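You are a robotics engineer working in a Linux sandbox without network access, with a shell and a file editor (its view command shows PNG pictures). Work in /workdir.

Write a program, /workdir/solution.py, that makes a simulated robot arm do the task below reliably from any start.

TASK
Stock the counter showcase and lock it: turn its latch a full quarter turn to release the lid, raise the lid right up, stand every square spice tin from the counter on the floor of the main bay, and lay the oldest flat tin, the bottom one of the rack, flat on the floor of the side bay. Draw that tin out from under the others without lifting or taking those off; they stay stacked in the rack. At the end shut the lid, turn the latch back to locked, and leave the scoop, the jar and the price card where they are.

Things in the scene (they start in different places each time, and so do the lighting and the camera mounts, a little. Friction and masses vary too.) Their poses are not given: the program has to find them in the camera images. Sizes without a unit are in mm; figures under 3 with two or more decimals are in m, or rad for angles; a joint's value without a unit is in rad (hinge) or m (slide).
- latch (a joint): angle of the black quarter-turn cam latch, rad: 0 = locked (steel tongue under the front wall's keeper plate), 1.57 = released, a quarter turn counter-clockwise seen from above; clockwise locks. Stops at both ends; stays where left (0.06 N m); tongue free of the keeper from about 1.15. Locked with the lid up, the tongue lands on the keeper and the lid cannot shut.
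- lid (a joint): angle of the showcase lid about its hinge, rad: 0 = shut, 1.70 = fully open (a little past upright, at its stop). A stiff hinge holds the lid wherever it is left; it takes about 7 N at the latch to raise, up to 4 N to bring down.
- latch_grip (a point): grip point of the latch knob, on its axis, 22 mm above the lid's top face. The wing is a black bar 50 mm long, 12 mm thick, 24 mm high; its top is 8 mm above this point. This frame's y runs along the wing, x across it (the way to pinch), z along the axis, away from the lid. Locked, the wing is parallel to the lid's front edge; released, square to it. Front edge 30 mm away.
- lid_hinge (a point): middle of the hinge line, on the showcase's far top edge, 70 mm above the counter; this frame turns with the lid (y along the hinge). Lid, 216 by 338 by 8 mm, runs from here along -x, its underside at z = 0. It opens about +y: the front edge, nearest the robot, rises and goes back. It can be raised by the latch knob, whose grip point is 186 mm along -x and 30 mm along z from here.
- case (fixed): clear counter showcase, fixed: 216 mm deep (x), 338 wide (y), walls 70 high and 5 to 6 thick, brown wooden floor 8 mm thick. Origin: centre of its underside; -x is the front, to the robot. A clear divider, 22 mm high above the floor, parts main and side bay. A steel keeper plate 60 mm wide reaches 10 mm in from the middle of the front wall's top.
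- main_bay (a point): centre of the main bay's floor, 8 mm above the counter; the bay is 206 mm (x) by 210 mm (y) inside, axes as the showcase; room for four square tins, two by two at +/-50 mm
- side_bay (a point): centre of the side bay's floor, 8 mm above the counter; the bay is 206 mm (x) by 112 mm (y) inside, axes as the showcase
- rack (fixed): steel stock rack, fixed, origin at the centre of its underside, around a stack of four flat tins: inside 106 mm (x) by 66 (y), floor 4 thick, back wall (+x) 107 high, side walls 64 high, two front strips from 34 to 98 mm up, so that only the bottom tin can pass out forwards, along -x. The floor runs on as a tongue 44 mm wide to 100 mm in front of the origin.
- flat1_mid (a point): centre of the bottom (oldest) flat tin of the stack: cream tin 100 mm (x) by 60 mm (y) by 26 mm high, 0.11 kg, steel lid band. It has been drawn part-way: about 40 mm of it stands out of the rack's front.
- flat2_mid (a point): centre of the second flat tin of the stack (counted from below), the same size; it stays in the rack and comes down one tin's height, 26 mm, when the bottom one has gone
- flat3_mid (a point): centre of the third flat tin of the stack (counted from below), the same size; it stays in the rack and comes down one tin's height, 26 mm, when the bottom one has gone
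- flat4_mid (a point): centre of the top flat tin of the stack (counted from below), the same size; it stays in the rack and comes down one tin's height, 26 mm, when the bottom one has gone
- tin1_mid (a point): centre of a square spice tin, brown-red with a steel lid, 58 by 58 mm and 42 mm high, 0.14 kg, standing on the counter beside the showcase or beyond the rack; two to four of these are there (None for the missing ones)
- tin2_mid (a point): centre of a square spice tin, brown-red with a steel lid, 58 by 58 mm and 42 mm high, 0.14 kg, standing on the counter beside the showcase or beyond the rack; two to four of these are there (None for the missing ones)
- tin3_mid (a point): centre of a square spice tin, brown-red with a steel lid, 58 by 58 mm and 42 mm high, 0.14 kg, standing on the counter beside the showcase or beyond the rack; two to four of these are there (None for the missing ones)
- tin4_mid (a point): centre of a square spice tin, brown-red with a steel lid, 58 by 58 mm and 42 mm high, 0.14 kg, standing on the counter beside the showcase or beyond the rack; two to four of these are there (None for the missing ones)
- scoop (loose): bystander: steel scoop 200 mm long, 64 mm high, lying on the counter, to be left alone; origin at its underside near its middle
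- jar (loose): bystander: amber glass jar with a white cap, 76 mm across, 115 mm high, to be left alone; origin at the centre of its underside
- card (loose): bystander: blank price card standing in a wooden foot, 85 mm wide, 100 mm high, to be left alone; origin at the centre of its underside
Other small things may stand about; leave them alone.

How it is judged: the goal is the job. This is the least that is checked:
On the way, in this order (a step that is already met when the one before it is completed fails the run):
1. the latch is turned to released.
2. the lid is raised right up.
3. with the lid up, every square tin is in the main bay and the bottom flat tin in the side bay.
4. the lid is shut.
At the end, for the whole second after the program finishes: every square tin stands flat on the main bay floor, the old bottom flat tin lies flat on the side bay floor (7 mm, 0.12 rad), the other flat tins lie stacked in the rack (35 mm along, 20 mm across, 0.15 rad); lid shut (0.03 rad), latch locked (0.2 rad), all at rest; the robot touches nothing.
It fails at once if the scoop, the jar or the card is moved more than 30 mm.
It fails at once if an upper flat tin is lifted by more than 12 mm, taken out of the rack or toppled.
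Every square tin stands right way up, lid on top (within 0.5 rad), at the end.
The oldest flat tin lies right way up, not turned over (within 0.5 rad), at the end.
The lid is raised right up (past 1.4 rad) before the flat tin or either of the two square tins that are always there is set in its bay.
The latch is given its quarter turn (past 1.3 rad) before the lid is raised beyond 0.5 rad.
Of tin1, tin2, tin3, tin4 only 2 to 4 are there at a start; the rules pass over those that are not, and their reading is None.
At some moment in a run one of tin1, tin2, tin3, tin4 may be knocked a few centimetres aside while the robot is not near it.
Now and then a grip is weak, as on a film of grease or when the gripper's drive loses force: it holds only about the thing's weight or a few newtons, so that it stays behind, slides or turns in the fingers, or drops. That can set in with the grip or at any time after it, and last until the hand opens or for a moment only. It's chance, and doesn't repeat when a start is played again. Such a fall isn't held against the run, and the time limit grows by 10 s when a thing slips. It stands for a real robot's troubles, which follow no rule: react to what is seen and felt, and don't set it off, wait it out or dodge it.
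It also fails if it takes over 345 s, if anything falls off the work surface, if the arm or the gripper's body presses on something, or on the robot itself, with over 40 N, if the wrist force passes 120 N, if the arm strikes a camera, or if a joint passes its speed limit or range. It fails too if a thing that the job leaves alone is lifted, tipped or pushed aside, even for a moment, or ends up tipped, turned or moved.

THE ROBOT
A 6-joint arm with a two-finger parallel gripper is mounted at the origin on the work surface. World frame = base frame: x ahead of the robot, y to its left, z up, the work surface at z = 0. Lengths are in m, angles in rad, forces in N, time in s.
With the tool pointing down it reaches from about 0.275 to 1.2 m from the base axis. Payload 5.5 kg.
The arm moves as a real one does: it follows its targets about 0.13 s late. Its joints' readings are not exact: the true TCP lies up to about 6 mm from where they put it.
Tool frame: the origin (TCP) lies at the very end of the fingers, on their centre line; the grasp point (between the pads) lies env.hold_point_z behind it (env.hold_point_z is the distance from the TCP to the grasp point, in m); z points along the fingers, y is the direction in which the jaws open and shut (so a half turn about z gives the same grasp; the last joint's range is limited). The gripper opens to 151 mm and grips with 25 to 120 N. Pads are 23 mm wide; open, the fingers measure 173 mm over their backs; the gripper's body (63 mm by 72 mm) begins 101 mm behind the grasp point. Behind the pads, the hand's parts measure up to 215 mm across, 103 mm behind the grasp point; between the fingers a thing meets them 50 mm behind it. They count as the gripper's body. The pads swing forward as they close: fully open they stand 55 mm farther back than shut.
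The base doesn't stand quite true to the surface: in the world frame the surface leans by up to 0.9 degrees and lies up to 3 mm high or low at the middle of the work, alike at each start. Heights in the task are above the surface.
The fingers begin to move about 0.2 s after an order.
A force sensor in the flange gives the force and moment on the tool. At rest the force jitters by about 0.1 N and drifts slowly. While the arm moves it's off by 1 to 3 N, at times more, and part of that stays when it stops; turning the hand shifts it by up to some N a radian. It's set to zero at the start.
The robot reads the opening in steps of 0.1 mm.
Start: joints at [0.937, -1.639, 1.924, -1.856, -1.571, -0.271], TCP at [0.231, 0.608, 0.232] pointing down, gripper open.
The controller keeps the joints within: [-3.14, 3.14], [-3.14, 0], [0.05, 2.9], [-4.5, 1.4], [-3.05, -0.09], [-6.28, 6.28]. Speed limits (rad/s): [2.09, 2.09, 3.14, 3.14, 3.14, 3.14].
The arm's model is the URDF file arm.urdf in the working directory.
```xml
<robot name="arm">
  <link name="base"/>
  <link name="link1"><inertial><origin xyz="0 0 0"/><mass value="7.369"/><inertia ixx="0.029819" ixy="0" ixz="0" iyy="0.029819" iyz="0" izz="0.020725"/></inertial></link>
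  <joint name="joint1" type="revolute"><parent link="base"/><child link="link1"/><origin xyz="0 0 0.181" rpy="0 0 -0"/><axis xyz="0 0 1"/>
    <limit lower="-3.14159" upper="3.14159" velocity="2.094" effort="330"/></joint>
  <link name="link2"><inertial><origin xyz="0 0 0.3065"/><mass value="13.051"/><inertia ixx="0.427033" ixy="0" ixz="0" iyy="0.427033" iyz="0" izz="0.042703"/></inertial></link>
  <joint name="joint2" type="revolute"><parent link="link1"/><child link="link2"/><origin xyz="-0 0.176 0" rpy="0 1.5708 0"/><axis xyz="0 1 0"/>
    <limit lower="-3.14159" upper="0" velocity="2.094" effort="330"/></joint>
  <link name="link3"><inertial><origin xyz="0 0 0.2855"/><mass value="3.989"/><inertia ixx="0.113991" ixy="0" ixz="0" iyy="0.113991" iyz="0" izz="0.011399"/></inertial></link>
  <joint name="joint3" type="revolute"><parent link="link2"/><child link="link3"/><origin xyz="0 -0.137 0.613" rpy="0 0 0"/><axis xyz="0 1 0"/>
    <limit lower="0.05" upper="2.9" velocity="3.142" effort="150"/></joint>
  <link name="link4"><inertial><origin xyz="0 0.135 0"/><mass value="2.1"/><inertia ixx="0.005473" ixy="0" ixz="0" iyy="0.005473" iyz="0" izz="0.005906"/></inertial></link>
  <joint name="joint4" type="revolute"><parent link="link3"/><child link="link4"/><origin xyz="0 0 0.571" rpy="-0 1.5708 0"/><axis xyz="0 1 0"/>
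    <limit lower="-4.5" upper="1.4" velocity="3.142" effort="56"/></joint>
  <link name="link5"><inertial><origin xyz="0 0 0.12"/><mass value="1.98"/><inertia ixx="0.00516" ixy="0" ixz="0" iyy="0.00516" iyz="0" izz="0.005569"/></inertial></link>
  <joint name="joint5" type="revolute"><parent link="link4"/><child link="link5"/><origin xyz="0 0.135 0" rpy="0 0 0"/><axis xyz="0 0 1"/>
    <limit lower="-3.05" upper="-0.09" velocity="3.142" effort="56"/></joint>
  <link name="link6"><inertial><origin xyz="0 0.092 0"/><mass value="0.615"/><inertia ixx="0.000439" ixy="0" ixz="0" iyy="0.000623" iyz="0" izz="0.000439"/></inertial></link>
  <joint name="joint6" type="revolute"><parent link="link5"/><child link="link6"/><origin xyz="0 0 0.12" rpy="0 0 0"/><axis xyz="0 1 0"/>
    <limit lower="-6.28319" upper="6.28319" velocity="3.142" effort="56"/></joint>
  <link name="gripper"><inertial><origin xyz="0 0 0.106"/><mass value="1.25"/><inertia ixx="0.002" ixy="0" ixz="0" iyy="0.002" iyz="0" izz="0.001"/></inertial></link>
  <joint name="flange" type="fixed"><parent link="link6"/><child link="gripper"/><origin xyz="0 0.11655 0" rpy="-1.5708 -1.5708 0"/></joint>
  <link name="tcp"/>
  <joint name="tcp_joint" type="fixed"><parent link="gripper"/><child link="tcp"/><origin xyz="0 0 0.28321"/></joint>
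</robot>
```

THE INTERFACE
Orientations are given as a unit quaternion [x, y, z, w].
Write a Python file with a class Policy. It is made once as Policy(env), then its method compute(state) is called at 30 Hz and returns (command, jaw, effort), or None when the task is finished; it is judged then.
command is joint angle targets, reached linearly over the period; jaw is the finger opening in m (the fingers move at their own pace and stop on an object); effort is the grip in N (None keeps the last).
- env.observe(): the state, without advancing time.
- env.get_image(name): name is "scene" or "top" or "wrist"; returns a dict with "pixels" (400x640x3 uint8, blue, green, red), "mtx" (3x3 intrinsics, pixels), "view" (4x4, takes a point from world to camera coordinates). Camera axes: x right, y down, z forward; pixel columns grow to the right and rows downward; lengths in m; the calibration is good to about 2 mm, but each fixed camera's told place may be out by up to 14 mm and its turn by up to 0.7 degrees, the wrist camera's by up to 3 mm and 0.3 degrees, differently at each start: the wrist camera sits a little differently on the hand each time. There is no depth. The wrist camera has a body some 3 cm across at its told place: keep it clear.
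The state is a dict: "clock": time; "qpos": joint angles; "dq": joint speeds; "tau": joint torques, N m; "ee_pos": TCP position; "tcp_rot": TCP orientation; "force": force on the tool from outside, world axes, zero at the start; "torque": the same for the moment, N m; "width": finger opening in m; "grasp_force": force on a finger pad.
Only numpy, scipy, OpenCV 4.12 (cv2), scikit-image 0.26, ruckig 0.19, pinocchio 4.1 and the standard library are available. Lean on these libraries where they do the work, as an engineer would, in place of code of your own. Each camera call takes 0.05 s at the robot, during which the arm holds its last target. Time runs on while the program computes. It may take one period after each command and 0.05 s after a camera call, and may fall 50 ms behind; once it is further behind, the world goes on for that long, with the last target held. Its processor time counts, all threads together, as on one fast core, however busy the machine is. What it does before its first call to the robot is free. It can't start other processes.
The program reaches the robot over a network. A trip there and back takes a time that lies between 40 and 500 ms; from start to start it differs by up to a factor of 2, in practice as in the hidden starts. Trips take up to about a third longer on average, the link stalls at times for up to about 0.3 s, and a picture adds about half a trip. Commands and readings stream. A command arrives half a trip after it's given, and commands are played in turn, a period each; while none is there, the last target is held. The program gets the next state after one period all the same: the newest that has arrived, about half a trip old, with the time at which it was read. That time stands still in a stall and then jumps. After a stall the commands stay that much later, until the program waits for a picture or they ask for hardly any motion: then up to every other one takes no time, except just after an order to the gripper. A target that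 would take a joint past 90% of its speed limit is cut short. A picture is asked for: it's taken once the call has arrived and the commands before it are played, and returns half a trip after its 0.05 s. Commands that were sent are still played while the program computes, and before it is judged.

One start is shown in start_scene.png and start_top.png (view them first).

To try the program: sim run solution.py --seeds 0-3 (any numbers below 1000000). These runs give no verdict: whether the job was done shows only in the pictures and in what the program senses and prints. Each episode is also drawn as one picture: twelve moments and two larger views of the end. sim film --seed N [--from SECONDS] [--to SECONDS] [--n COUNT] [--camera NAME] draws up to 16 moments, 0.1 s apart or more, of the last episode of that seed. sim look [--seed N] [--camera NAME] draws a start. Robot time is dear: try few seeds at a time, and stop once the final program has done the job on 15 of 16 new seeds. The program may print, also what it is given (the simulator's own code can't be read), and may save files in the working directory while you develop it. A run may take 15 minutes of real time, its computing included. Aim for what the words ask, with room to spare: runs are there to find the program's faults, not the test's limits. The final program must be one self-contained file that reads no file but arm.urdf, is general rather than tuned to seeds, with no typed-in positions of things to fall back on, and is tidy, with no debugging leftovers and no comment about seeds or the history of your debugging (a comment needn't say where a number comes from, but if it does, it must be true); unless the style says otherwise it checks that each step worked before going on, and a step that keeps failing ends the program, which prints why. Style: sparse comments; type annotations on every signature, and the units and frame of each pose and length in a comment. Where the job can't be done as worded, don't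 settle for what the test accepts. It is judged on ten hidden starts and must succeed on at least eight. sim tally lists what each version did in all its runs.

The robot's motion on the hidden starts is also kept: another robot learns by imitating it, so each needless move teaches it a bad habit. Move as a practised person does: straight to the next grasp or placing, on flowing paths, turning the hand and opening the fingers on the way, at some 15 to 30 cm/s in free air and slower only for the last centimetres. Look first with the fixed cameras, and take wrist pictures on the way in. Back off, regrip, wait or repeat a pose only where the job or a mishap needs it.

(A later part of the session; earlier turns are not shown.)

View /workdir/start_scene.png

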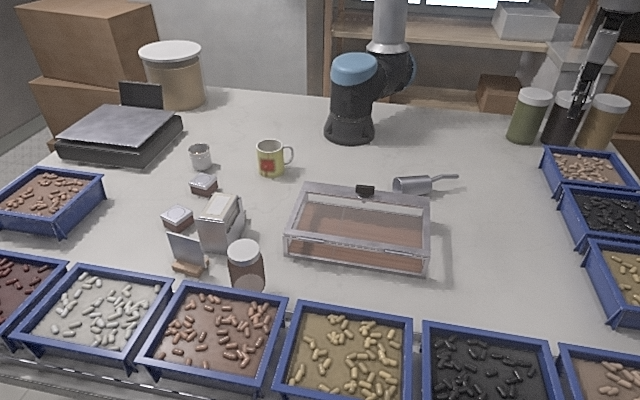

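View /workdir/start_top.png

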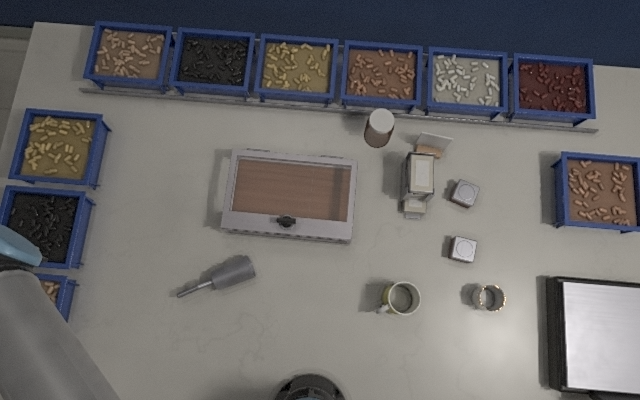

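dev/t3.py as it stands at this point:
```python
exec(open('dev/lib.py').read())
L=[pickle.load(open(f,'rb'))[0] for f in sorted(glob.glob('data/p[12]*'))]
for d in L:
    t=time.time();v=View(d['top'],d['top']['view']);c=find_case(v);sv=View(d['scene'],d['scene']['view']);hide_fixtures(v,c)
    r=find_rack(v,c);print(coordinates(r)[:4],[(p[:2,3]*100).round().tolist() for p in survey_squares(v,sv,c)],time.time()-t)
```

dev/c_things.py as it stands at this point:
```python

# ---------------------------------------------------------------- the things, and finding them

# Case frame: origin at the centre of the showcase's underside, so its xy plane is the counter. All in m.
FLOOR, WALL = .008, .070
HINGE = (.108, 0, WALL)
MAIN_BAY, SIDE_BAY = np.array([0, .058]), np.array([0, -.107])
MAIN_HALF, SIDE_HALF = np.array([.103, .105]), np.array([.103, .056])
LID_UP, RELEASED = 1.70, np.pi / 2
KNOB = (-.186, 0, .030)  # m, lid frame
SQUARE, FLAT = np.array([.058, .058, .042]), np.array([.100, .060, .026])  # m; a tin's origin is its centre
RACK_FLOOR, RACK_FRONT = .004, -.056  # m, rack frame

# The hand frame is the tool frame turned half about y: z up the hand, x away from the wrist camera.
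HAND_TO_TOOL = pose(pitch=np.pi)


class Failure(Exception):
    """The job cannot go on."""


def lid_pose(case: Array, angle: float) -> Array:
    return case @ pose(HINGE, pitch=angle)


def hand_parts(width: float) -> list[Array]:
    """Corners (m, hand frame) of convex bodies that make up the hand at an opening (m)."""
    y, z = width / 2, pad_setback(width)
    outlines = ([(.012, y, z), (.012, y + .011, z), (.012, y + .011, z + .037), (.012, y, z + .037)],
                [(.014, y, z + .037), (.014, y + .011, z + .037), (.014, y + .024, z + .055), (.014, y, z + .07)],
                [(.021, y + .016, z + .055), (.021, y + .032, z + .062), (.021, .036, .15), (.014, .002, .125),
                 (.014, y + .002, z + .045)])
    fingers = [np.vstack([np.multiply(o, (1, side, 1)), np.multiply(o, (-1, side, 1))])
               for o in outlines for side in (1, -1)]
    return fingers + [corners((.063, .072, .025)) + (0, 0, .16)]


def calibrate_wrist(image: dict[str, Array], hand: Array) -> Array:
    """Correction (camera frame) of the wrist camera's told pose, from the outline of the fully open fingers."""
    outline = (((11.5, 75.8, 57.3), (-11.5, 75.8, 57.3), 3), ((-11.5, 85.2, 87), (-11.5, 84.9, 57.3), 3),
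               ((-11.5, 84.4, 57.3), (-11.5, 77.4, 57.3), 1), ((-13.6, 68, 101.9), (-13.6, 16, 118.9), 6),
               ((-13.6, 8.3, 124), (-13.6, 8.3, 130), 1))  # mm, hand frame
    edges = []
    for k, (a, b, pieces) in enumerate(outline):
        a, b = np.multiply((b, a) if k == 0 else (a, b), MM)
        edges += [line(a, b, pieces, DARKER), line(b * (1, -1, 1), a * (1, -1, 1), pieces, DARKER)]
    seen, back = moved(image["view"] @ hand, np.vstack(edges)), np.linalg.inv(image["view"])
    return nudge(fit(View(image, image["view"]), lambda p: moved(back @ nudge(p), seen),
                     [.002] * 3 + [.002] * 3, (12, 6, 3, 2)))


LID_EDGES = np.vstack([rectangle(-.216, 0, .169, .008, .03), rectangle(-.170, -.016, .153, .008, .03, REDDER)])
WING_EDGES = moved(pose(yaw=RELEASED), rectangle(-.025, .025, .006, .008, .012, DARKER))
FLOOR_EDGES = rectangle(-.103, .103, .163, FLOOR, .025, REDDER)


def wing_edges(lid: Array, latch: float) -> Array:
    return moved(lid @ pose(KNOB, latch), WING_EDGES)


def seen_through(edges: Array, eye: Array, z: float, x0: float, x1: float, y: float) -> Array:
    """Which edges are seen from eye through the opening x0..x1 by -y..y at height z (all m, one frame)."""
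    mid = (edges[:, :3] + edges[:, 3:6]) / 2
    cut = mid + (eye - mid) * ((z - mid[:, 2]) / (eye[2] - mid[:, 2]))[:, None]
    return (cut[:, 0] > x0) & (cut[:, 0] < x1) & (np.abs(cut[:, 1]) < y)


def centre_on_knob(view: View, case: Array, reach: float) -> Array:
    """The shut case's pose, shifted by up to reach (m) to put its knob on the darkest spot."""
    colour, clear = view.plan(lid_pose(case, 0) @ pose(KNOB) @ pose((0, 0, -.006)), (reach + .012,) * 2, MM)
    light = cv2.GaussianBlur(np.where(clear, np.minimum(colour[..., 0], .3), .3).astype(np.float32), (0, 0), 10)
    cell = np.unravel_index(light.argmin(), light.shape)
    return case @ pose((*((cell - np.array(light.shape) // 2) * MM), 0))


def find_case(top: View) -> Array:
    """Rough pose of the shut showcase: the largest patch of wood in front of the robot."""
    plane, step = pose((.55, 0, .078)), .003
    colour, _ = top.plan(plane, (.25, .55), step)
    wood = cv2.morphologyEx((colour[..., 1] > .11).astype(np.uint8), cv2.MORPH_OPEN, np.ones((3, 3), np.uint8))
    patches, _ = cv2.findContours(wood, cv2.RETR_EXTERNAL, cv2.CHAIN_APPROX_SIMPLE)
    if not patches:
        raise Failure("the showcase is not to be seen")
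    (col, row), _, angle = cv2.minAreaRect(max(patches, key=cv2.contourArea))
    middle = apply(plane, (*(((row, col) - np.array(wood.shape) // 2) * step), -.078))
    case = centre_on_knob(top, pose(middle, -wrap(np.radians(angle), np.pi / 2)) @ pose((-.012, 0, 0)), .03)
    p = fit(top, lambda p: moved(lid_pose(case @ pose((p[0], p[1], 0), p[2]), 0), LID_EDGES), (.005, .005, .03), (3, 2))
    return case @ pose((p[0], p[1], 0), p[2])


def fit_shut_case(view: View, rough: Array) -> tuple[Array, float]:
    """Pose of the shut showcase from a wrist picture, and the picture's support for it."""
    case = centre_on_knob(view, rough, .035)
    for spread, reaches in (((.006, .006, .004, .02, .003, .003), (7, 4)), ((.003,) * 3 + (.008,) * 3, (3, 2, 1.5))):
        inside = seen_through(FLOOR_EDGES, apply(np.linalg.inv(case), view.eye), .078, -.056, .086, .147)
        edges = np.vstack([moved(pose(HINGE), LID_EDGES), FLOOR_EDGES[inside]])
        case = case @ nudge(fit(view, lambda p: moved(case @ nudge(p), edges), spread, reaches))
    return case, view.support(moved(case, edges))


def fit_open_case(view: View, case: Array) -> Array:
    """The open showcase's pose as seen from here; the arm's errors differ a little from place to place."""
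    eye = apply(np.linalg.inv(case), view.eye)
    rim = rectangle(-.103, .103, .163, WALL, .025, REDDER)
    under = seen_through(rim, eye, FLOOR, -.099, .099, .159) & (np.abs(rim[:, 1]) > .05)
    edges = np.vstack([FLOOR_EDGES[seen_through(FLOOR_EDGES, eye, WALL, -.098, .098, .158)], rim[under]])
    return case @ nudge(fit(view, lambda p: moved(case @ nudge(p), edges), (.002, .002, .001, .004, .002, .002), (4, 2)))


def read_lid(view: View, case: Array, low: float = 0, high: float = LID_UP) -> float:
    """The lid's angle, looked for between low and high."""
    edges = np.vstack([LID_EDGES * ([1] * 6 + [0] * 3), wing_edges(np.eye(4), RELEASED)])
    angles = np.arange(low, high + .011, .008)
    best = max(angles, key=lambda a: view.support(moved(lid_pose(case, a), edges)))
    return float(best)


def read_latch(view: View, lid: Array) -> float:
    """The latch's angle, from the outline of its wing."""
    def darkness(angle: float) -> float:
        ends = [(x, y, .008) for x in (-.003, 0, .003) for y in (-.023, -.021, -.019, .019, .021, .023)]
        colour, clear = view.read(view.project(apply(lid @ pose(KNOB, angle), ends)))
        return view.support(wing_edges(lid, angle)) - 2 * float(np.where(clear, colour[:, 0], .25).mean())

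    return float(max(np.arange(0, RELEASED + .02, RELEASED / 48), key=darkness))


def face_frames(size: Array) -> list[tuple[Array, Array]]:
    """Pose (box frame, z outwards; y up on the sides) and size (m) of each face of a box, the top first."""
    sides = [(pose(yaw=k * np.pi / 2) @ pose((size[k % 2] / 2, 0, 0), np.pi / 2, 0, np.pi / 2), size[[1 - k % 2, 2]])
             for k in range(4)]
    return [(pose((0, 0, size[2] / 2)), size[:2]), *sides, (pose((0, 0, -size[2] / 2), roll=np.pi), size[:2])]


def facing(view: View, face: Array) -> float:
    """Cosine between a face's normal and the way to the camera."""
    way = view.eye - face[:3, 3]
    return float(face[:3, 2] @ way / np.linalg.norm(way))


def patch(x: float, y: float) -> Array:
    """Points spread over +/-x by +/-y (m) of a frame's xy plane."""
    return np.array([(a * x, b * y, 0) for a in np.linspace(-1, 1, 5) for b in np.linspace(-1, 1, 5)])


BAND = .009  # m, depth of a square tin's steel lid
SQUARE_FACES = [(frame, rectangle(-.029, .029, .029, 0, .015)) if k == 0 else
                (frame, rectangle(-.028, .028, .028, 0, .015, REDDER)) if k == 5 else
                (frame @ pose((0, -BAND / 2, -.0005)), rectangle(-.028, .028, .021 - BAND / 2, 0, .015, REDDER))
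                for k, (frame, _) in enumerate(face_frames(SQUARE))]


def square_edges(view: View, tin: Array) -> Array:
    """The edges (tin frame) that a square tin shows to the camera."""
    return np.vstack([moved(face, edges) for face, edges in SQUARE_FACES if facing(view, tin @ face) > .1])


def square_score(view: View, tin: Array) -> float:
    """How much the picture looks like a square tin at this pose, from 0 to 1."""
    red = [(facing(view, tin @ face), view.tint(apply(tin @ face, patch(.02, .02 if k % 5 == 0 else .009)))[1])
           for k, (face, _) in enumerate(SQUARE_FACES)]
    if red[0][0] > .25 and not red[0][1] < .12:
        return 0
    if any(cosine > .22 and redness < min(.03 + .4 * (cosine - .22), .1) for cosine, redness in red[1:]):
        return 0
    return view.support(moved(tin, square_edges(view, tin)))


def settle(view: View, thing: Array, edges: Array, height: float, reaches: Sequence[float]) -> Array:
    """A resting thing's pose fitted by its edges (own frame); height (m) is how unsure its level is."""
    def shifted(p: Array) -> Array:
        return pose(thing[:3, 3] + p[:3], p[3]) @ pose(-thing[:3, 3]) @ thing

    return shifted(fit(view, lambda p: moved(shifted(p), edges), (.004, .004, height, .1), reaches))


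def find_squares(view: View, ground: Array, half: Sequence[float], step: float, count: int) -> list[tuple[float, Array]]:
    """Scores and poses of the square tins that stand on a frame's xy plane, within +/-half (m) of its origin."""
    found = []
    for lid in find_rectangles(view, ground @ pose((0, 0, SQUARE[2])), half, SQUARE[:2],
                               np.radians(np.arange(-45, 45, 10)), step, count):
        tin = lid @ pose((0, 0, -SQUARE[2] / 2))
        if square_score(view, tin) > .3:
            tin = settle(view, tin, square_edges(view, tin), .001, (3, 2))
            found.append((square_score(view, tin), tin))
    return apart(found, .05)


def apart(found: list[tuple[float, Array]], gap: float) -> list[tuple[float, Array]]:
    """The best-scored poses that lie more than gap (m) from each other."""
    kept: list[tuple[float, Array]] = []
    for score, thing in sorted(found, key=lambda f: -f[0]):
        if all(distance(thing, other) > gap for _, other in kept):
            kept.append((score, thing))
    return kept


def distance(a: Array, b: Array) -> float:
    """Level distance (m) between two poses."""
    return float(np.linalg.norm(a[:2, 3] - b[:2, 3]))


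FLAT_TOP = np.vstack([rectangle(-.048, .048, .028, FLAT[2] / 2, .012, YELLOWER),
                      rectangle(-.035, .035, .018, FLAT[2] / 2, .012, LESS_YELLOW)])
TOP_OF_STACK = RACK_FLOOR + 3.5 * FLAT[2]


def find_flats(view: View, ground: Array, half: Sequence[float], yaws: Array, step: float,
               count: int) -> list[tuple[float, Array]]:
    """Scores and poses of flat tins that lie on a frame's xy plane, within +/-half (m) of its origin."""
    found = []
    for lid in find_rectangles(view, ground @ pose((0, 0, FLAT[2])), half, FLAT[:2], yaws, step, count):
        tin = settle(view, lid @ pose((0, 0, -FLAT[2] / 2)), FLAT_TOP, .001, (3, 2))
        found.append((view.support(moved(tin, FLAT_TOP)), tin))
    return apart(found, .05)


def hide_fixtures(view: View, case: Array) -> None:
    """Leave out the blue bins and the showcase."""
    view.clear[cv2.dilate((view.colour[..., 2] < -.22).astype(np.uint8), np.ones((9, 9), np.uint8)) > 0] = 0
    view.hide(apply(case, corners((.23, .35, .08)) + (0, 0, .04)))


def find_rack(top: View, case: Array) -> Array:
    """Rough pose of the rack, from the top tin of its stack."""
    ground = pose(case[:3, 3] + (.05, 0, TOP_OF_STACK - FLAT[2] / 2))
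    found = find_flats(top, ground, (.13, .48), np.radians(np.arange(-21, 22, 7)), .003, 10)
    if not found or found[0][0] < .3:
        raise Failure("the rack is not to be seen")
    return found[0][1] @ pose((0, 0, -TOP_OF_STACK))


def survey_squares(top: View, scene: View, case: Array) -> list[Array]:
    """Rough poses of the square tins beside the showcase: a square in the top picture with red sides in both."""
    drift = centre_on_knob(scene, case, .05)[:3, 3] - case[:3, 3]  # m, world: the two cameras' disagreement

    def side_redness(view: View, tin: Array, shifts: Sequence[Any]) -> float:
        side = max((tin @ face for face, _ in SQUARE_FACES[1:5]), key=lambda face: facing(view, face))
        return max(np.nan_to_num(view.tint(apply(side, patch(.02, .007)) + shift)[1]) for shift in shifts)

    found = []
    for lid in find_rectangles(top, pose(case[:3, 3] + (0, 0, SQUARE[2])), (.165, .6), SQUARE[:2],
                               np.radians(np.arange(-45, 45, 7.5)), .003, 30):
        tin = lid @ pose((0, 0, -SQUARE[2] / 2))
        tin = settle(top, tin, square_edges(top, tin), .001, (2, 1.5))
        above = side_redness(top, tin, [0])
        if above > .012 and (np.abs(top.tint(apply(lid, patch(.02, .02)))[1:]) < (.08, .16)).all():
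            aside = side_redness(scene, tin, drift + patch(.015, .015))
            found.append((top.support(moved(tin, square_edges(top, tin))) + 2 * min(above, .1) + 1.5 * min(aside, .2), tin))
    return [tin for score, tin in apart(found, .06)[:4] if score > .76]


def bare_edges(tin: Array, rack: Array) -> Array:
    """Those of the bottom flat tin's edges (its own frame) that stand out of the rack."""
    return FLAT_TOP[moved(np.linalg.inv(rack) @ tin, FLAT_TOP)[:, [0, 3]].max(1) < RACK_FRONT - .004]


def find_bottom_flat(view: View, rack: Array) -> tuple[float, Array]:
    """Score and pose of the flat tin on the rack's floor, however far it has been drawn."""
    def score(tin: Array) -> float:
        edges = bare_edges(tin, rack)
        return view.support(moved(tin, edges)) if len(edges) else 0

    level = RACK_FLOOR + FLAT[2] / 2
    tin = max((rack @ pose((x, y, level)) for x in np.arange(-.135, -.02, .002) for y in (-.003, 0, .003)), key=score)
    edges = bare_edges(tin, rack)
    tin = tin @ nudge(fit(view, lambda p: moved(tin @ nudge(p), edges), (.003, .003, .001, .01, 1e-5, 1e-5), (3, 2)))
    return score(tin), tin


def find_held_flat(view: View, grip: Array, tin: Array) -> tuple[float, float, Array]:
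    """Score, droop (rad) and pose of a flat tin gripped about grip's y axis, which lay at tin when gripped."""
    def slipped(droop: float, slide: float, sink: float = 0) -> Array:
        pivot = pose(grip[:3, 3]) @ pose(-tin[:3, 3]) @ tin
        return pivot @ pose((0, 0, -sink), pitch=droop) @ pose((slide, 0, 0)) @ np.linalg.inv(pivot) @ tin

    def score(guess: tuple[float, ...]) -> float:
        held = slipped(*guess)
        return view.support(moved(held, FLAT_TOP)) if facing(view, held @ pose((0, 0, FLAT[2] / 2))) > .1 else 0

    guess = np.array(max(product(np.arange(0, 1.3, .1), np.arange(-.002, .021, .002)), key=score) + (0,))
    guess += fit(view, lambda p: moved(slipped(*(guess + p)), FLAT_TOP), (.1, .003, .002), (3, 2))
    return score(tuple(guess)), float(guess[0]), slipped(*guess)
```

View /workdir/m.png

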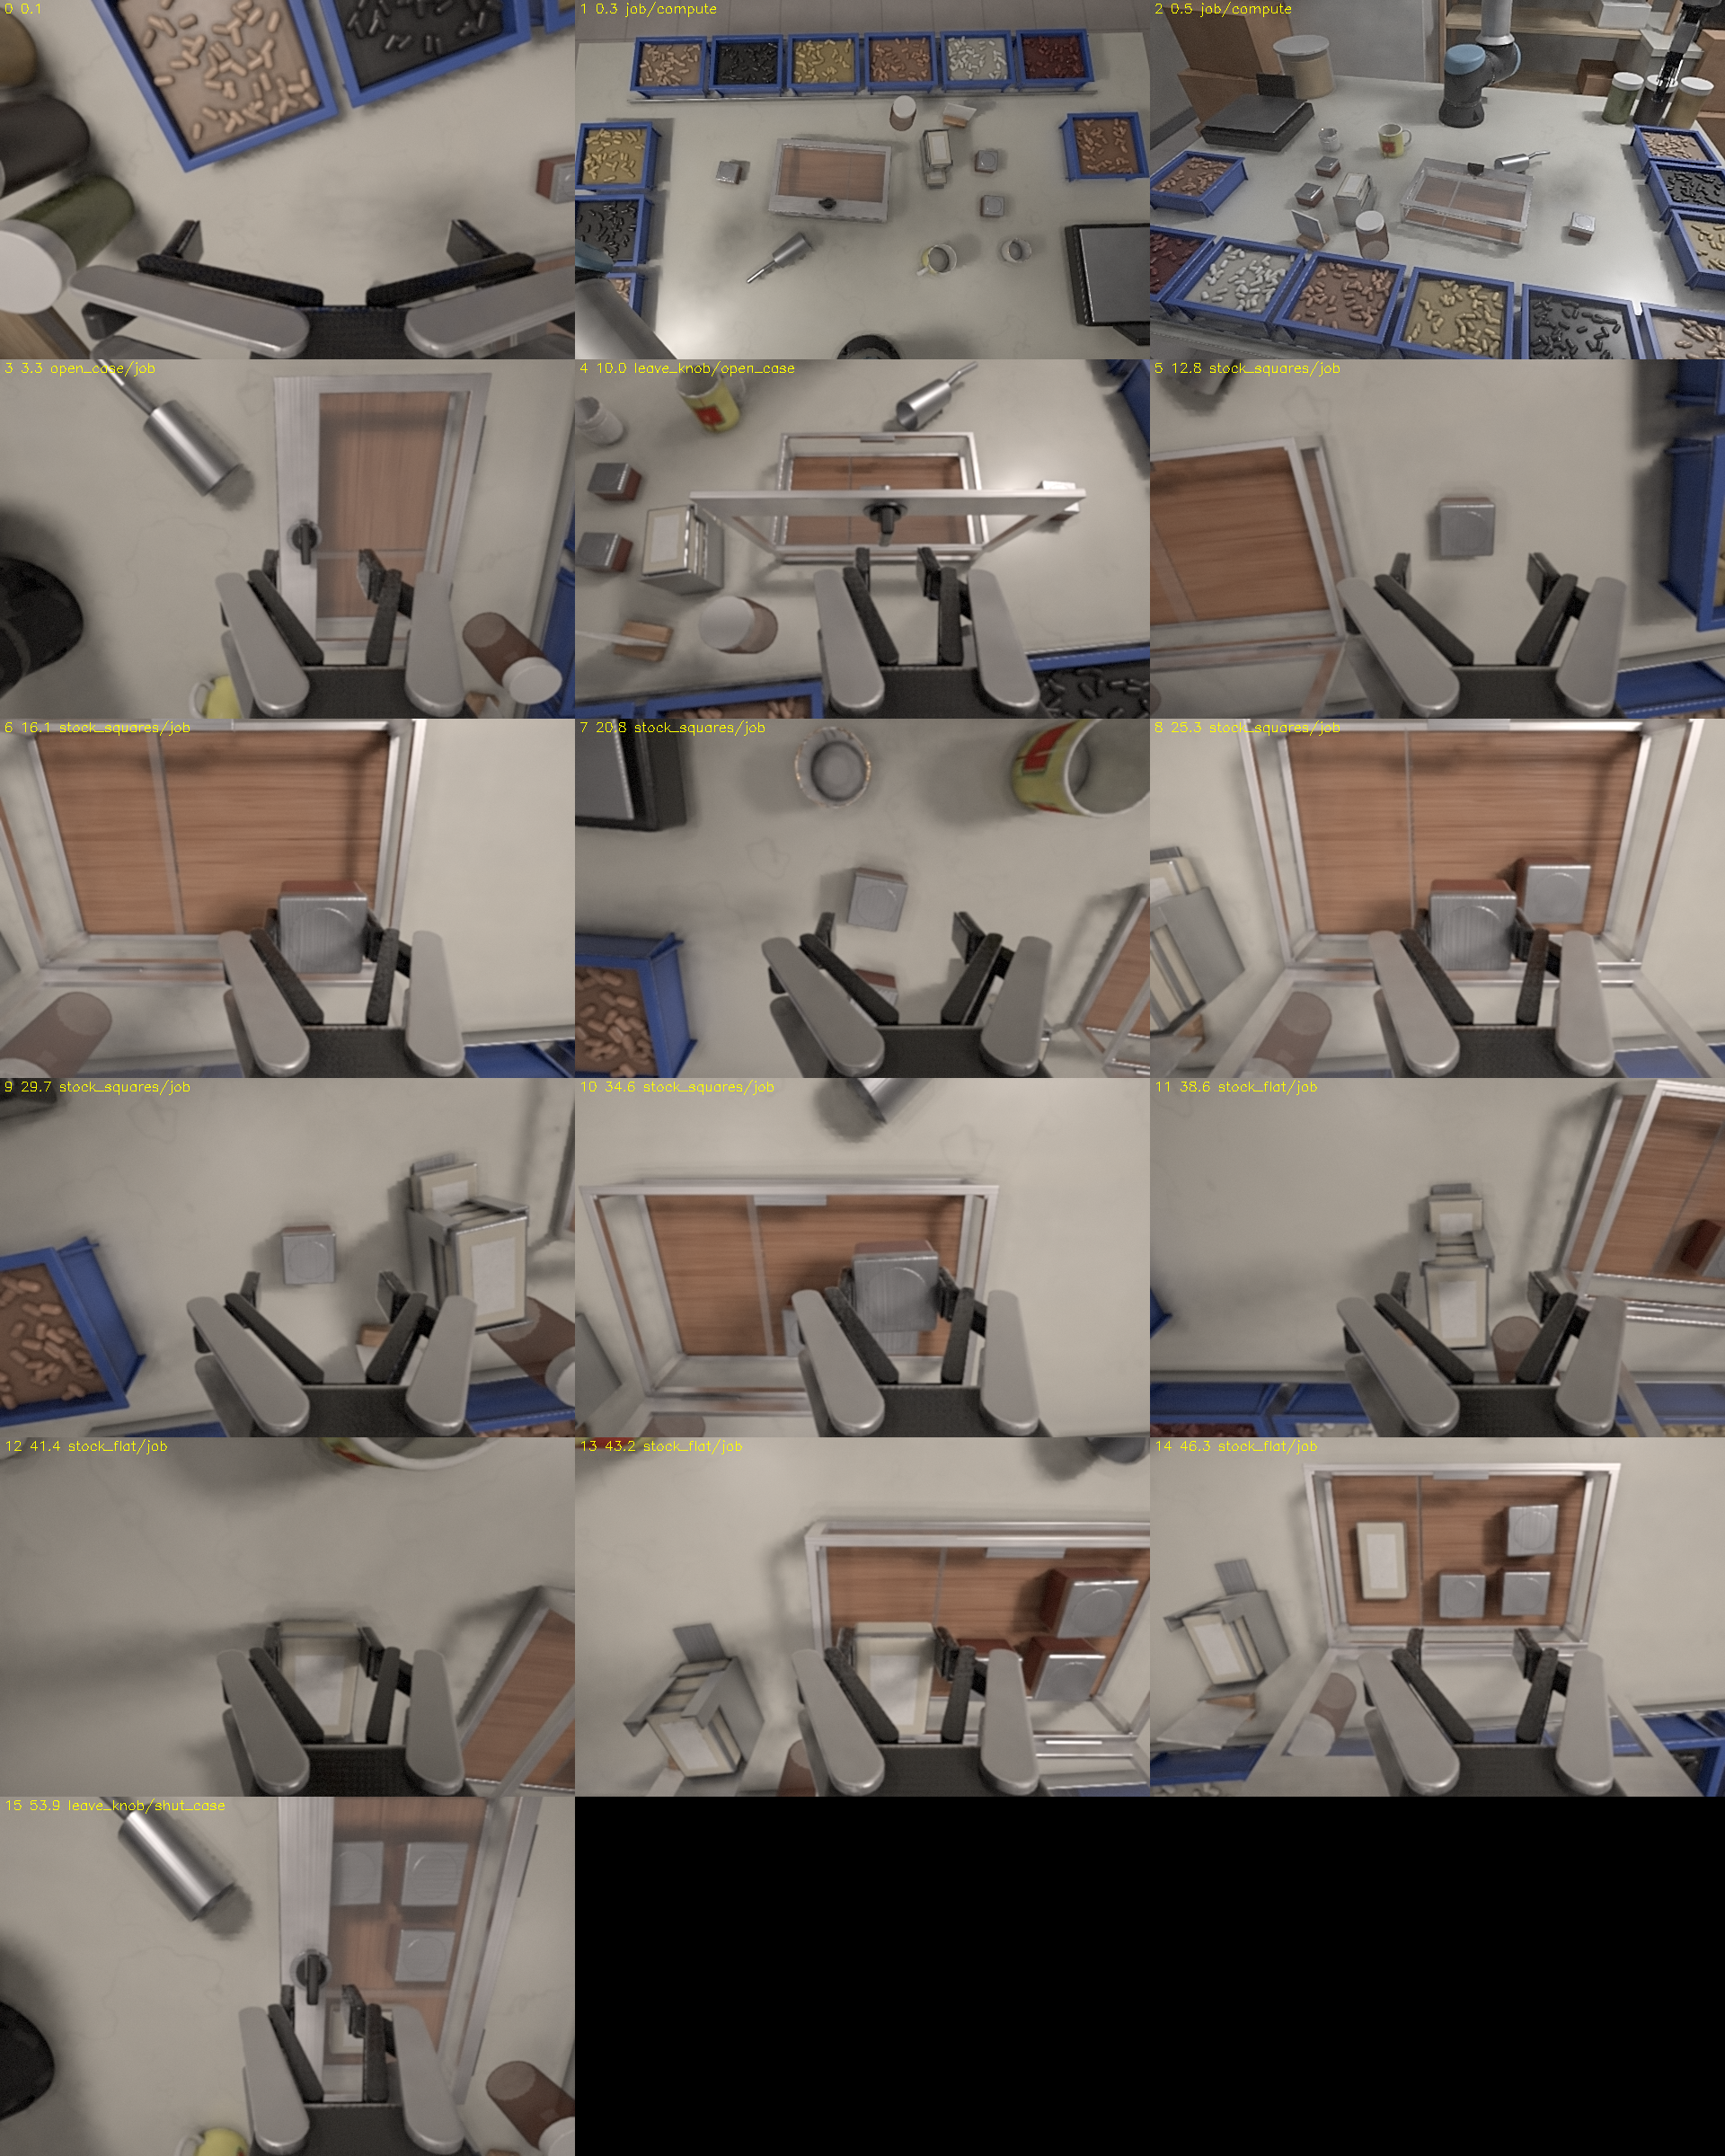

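```bash
cd /workdir; cat > dev/t4.py <<'E'
exec(open('dev/lib.py').read());r=Run()
c=r.pics[-1]['case']
for i,xy in ((5,(.575,.417)),(7,(.456,-.38)),(9,(.596,-.374))):
    v=r.view(i);s,t=find_squares(v,pose((*xy,0)),(.05,.05),.002,3)[0]
    t=settle(v,t,square_edges(v,t),.01,(3,2,1.5));print(i,s,coordinates(t))
for i in (6,8,10,13,14):
    v=r.view(i);print(i,coordinates(fit_open_case(v,fit_open_case(v,c))))
for i in (4,15):
    v=r.view(i);a=read_lid(v,c);print(a,read_latch(v,lid_pose(c,a)),[round(v.support(moved(lid_pose(c,a+d),LID_EDGES)),2) for d in np.arange(-.04,.05,.01)])
def col(i,*uv):
    v=r.view(i);print(i,[v.colour[y-1:y+2,x-1:x+2].mean((0,1)).round(2).tolist() for x,y in uv])
col(13,(535,180),(570,180),(460,160),(370,250),(330,260),(350,212),(100,100))
col(14,(232,105),(258,150),(330,120),(425,100),(100,60))
col(11,(335,132),(315,150),(340,160),(100,100))
O=[cv2.resize(r.pics[i]['pixels'][y:y+160,x:x+210],None,fx=4,fy=4,interpolation=cv2.INTER_CUBIC) for i,x,y in ((11,240,100),(13,250,190),(13,430,130),(14,190,70))]
sheet(O)
E
python3 dev/t4.py
```

View /workdir/m.png

```text
Traceback (most recent call last):
  File "/workdir/dev/t4.py", line 4, in <module>
    v=r.view(i);s,t=find_squares(v,pose((*xy,0)),(.05,.05),.002,3)[0]
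                    ~~~~~~~~~~~~~~~~~~~~~~~~~~~~~~~~~~~~~~~~~~~~~~^^^
IndexError: list index out of range
```

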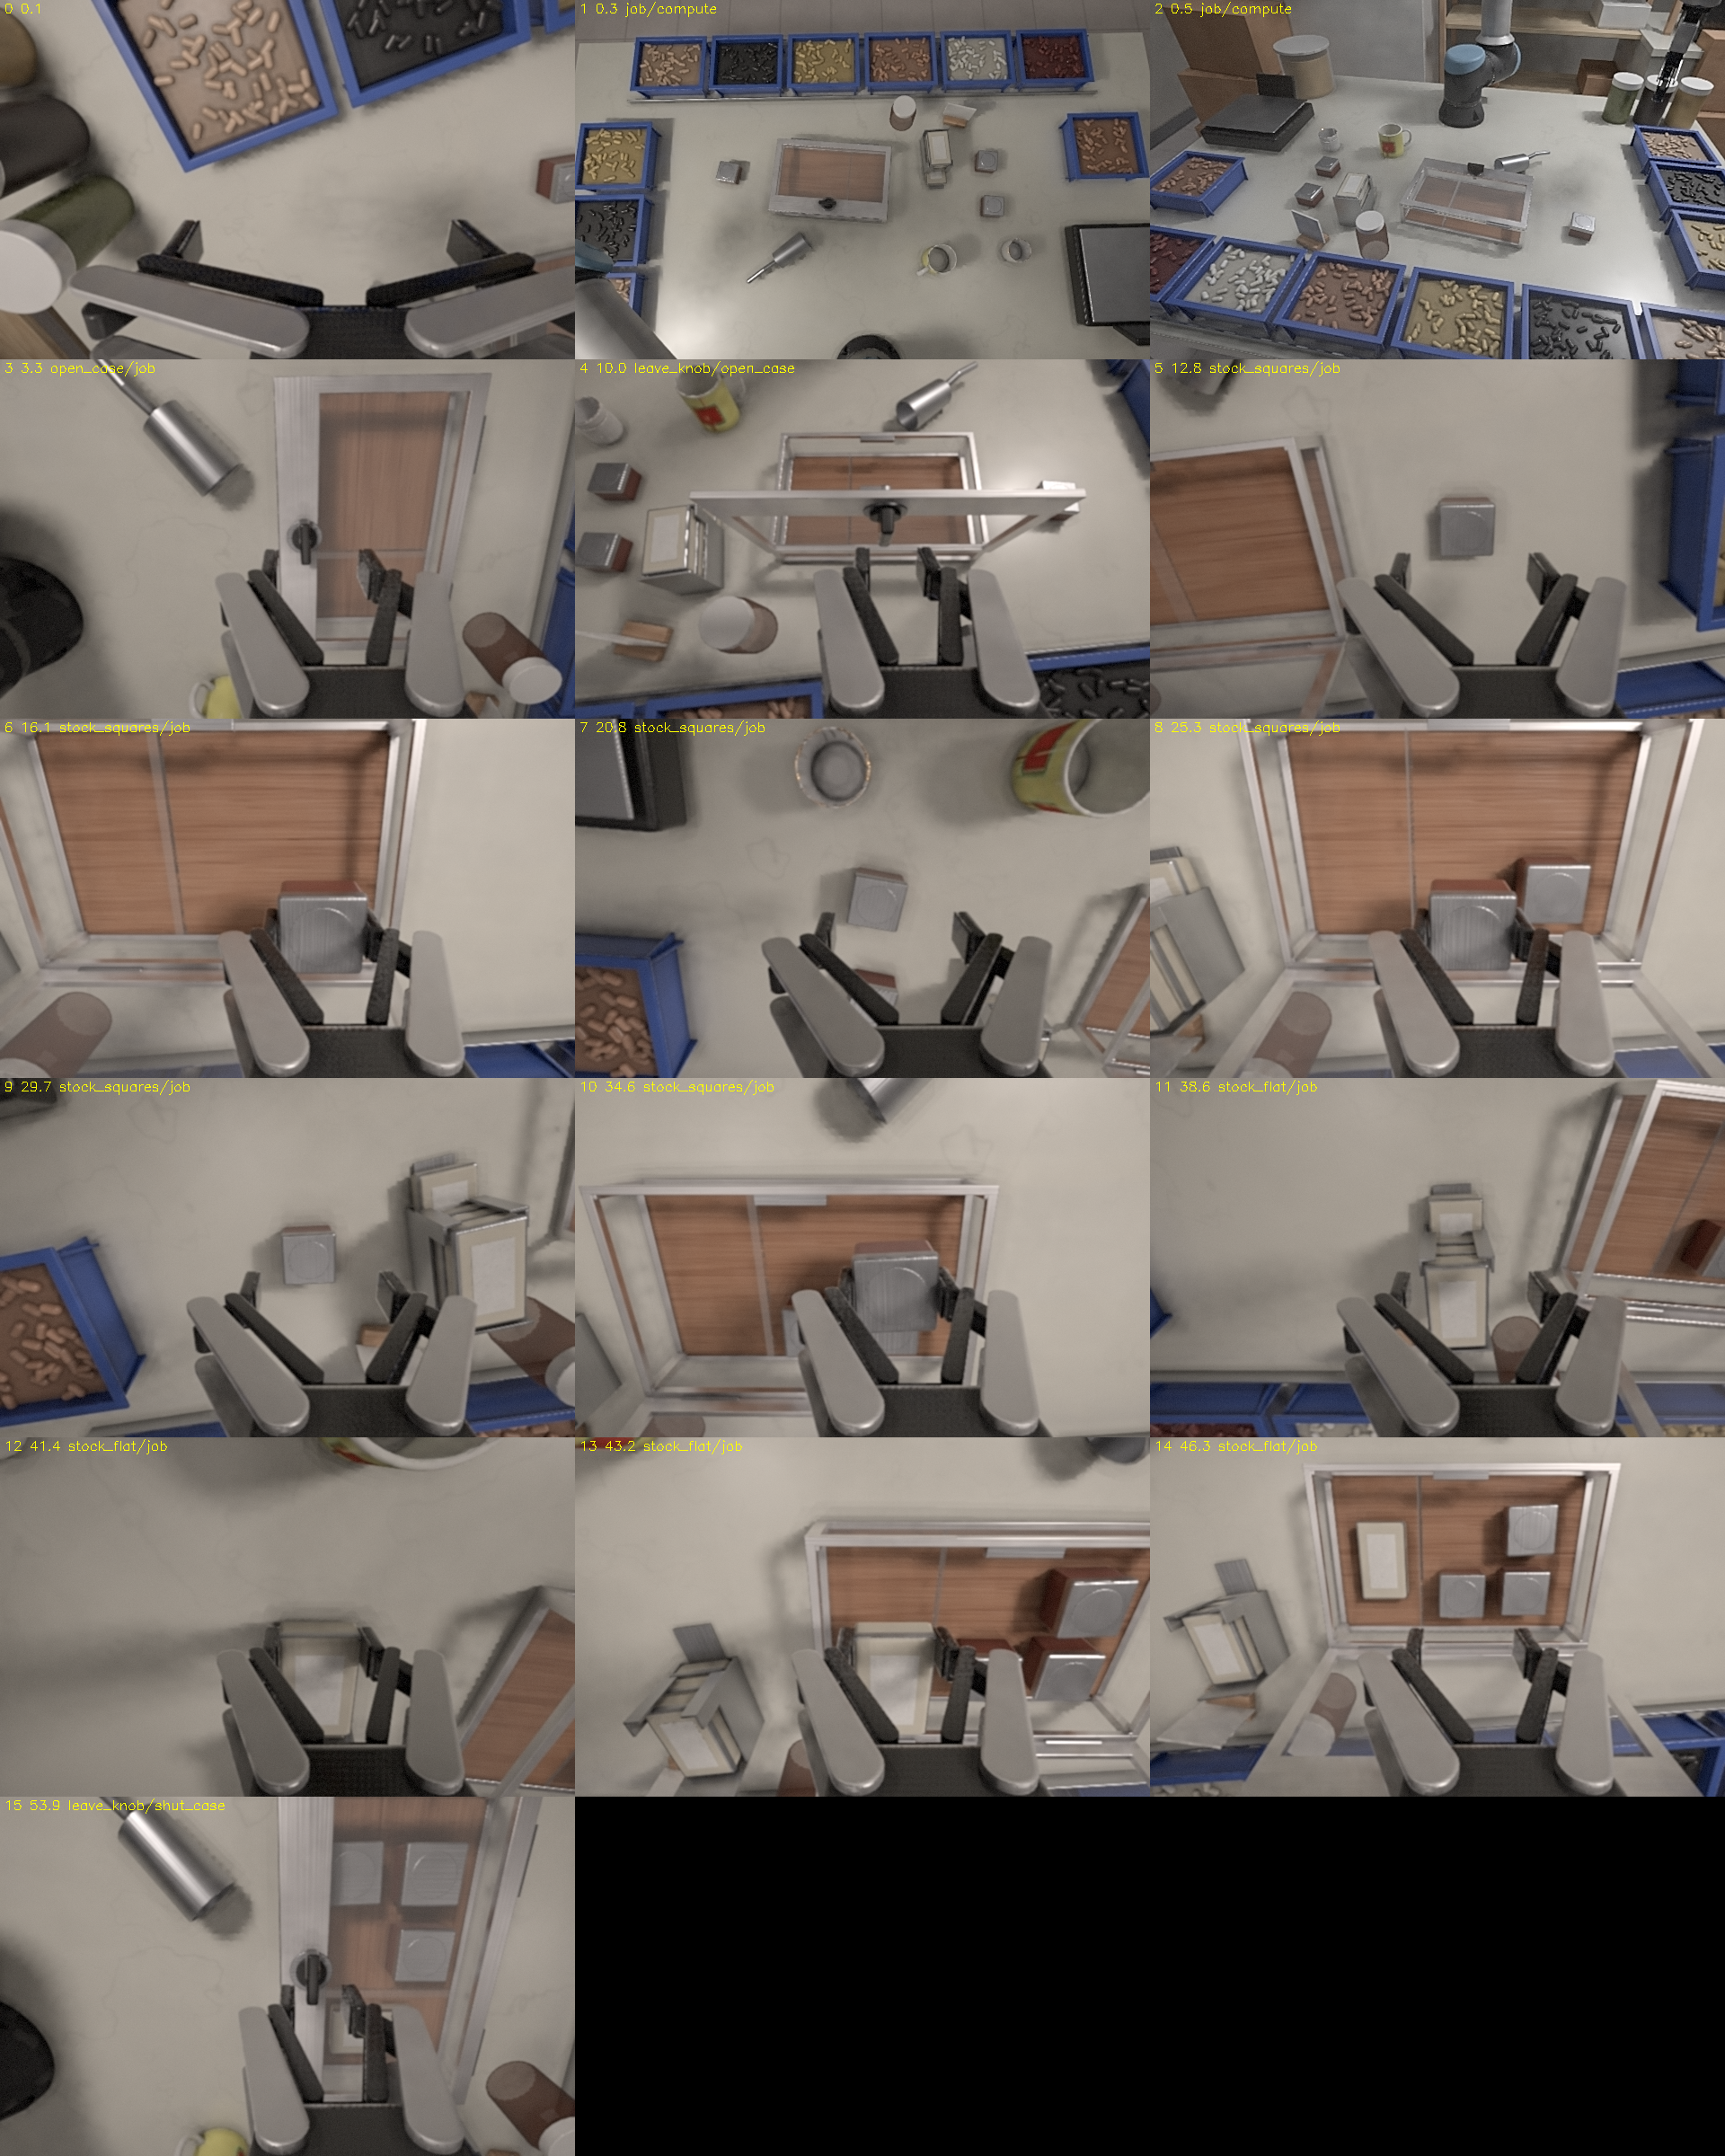

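```bash
cd /workdir; sed -i 's/        if square_score(view, tin) > .3:/        if True:/' dev/c_things.py; python3 dev/t4.py
```

View /workdir/m.png

```text
5 0.7048207196905383 [ 0.5747  0.4169  0.0236 -0.1956  0.      0.    ]
7 0.7077115757627482 [ 0.4585 -0.3792  0.0163 -0.1018  0.      0.    ]
9 0.6717099617652641 [ 0.5953 -0.3726  0.0159 -0.1384  0.      0.    ]
6 [ 0.5416  0.1002  0.0025 -0.0916  0.0013  0.0008]
8 [ 0.5418  0.1007  0.0034 -0.0911  0.0006  0.0014]
10 [ 0.542   0.1005  0.0033 -0.0942  0.0021  0.001 ]
13 [ 0.5418  0.1004  0.0046 -0.092   0.0012  0.0025]
14 [ 0.5405  0.1007  0.0019 -0.0916  0.001   0.0008]
1.6640000000000001 1.5707963267948966 [0.41, 0.46, 0.47, 0.55, 0.62, 0.56, 0.47, 0.42, 0.38]
0.0 0.0 [0.55, 0.56, 0.56, 0.57, 0.57, 0.57, 0.57, 0.56, 0.55]
13 [[0.10000000149011612, 0.6000000238418579, 0.20000000298023224], [0.38999998569488525, -0.009999999776482582, -0.05000000074505806], [0.3499999940395355, 0.23999999463558197, 0.14000000059604645], [0.4699999988079071, -0.0, -0.019999999552965164], [0.5299999713897705, -0.0, -0.019999999552965164], [0.49000000953674316, 0.029999999329447746, 0.03999999910593033], [0.550000011920929, -0.0, 0.0]]
14 [[0.46000000834465027, 0.019999999552965164, 0.029999999329447746], [0.5699999928474426, -0.009999999776482582, -0.019999999552965164], [0.33000001311302185, 0.25, 0.15000000596046448], [0.47999998927116394, -0.009999999776482582, -0.05000000074505806], [0.5199999809265137, -0.0, 0.009999999776482582]]
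11 [[0.4099999964237213, 0.009999999776482582, 0.0], [0.5, 0.019999999552965164, 0.029999999329447746], [0.5299999713897705, -0.0, -0.029999999329447746], [0.5099999904632568, 0.0, 0.0]]
```

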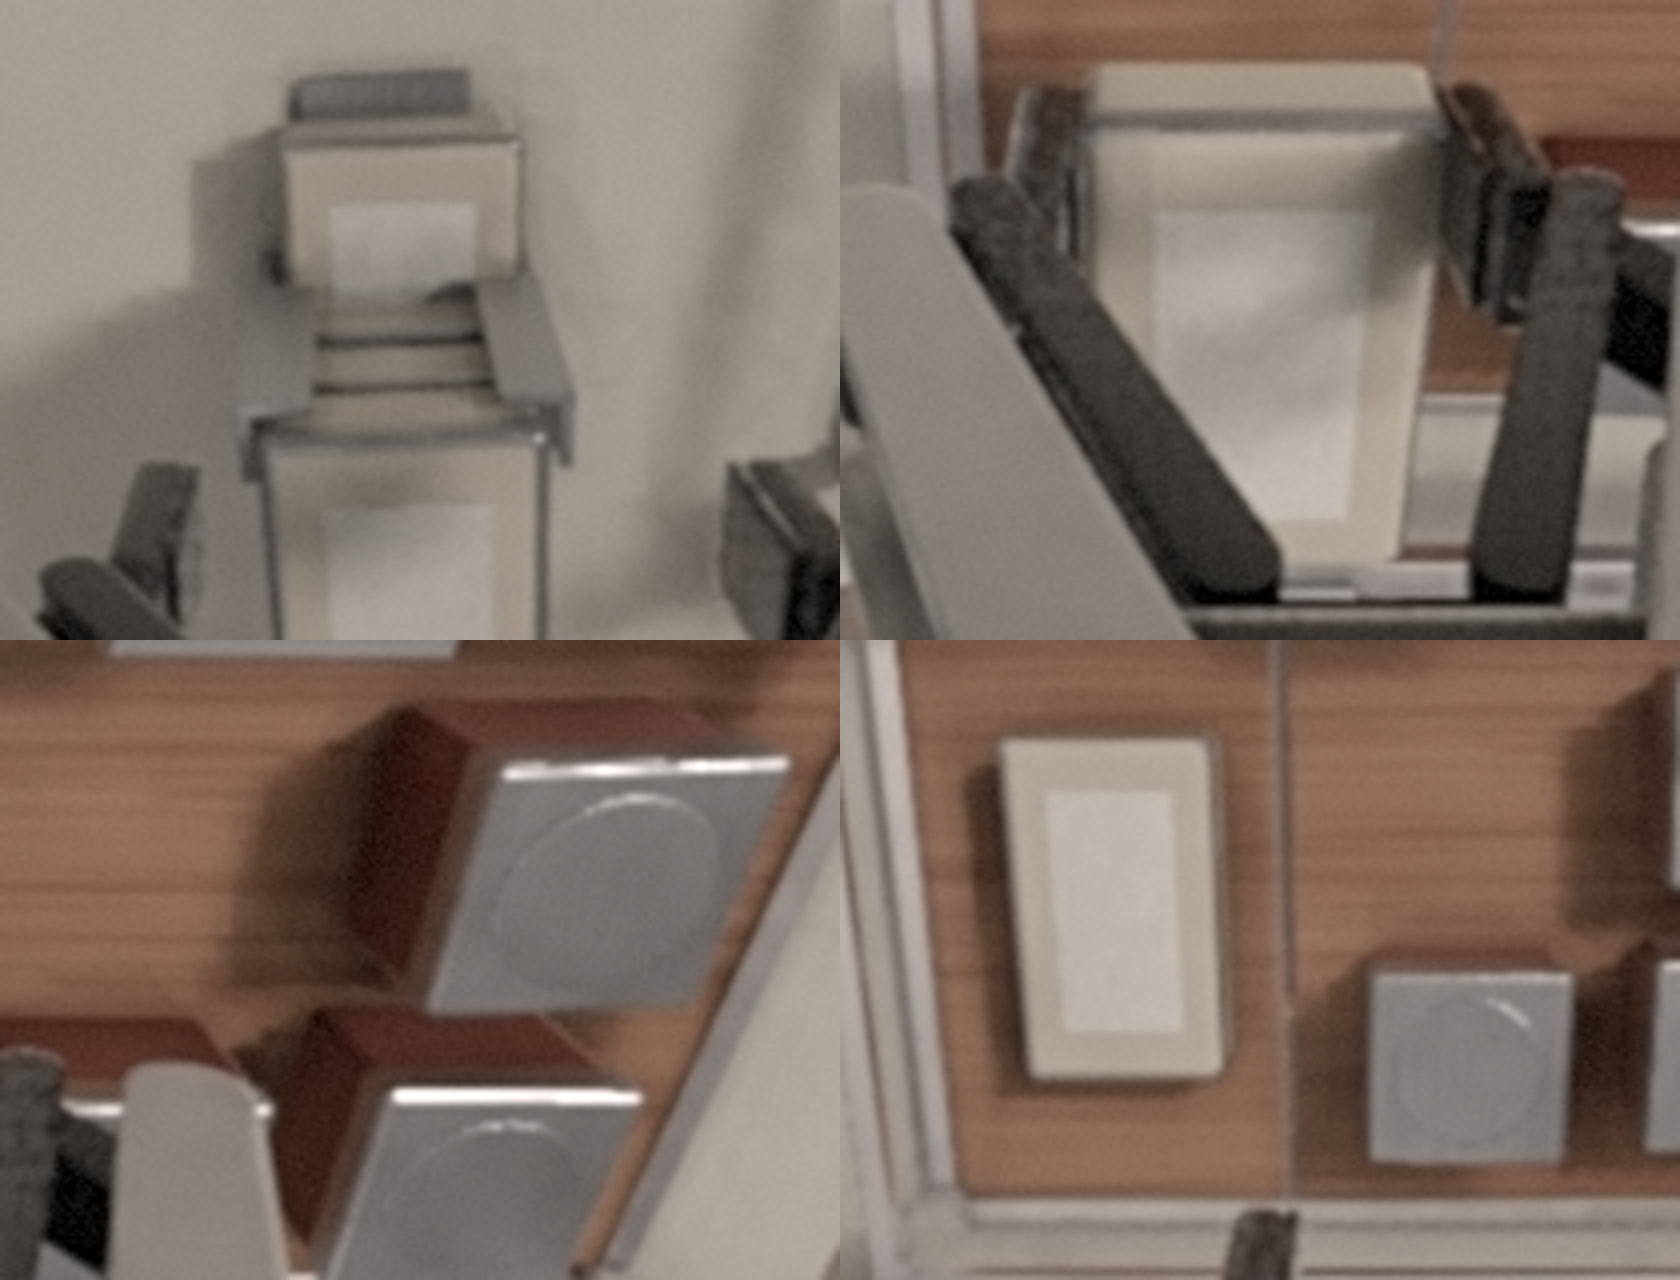

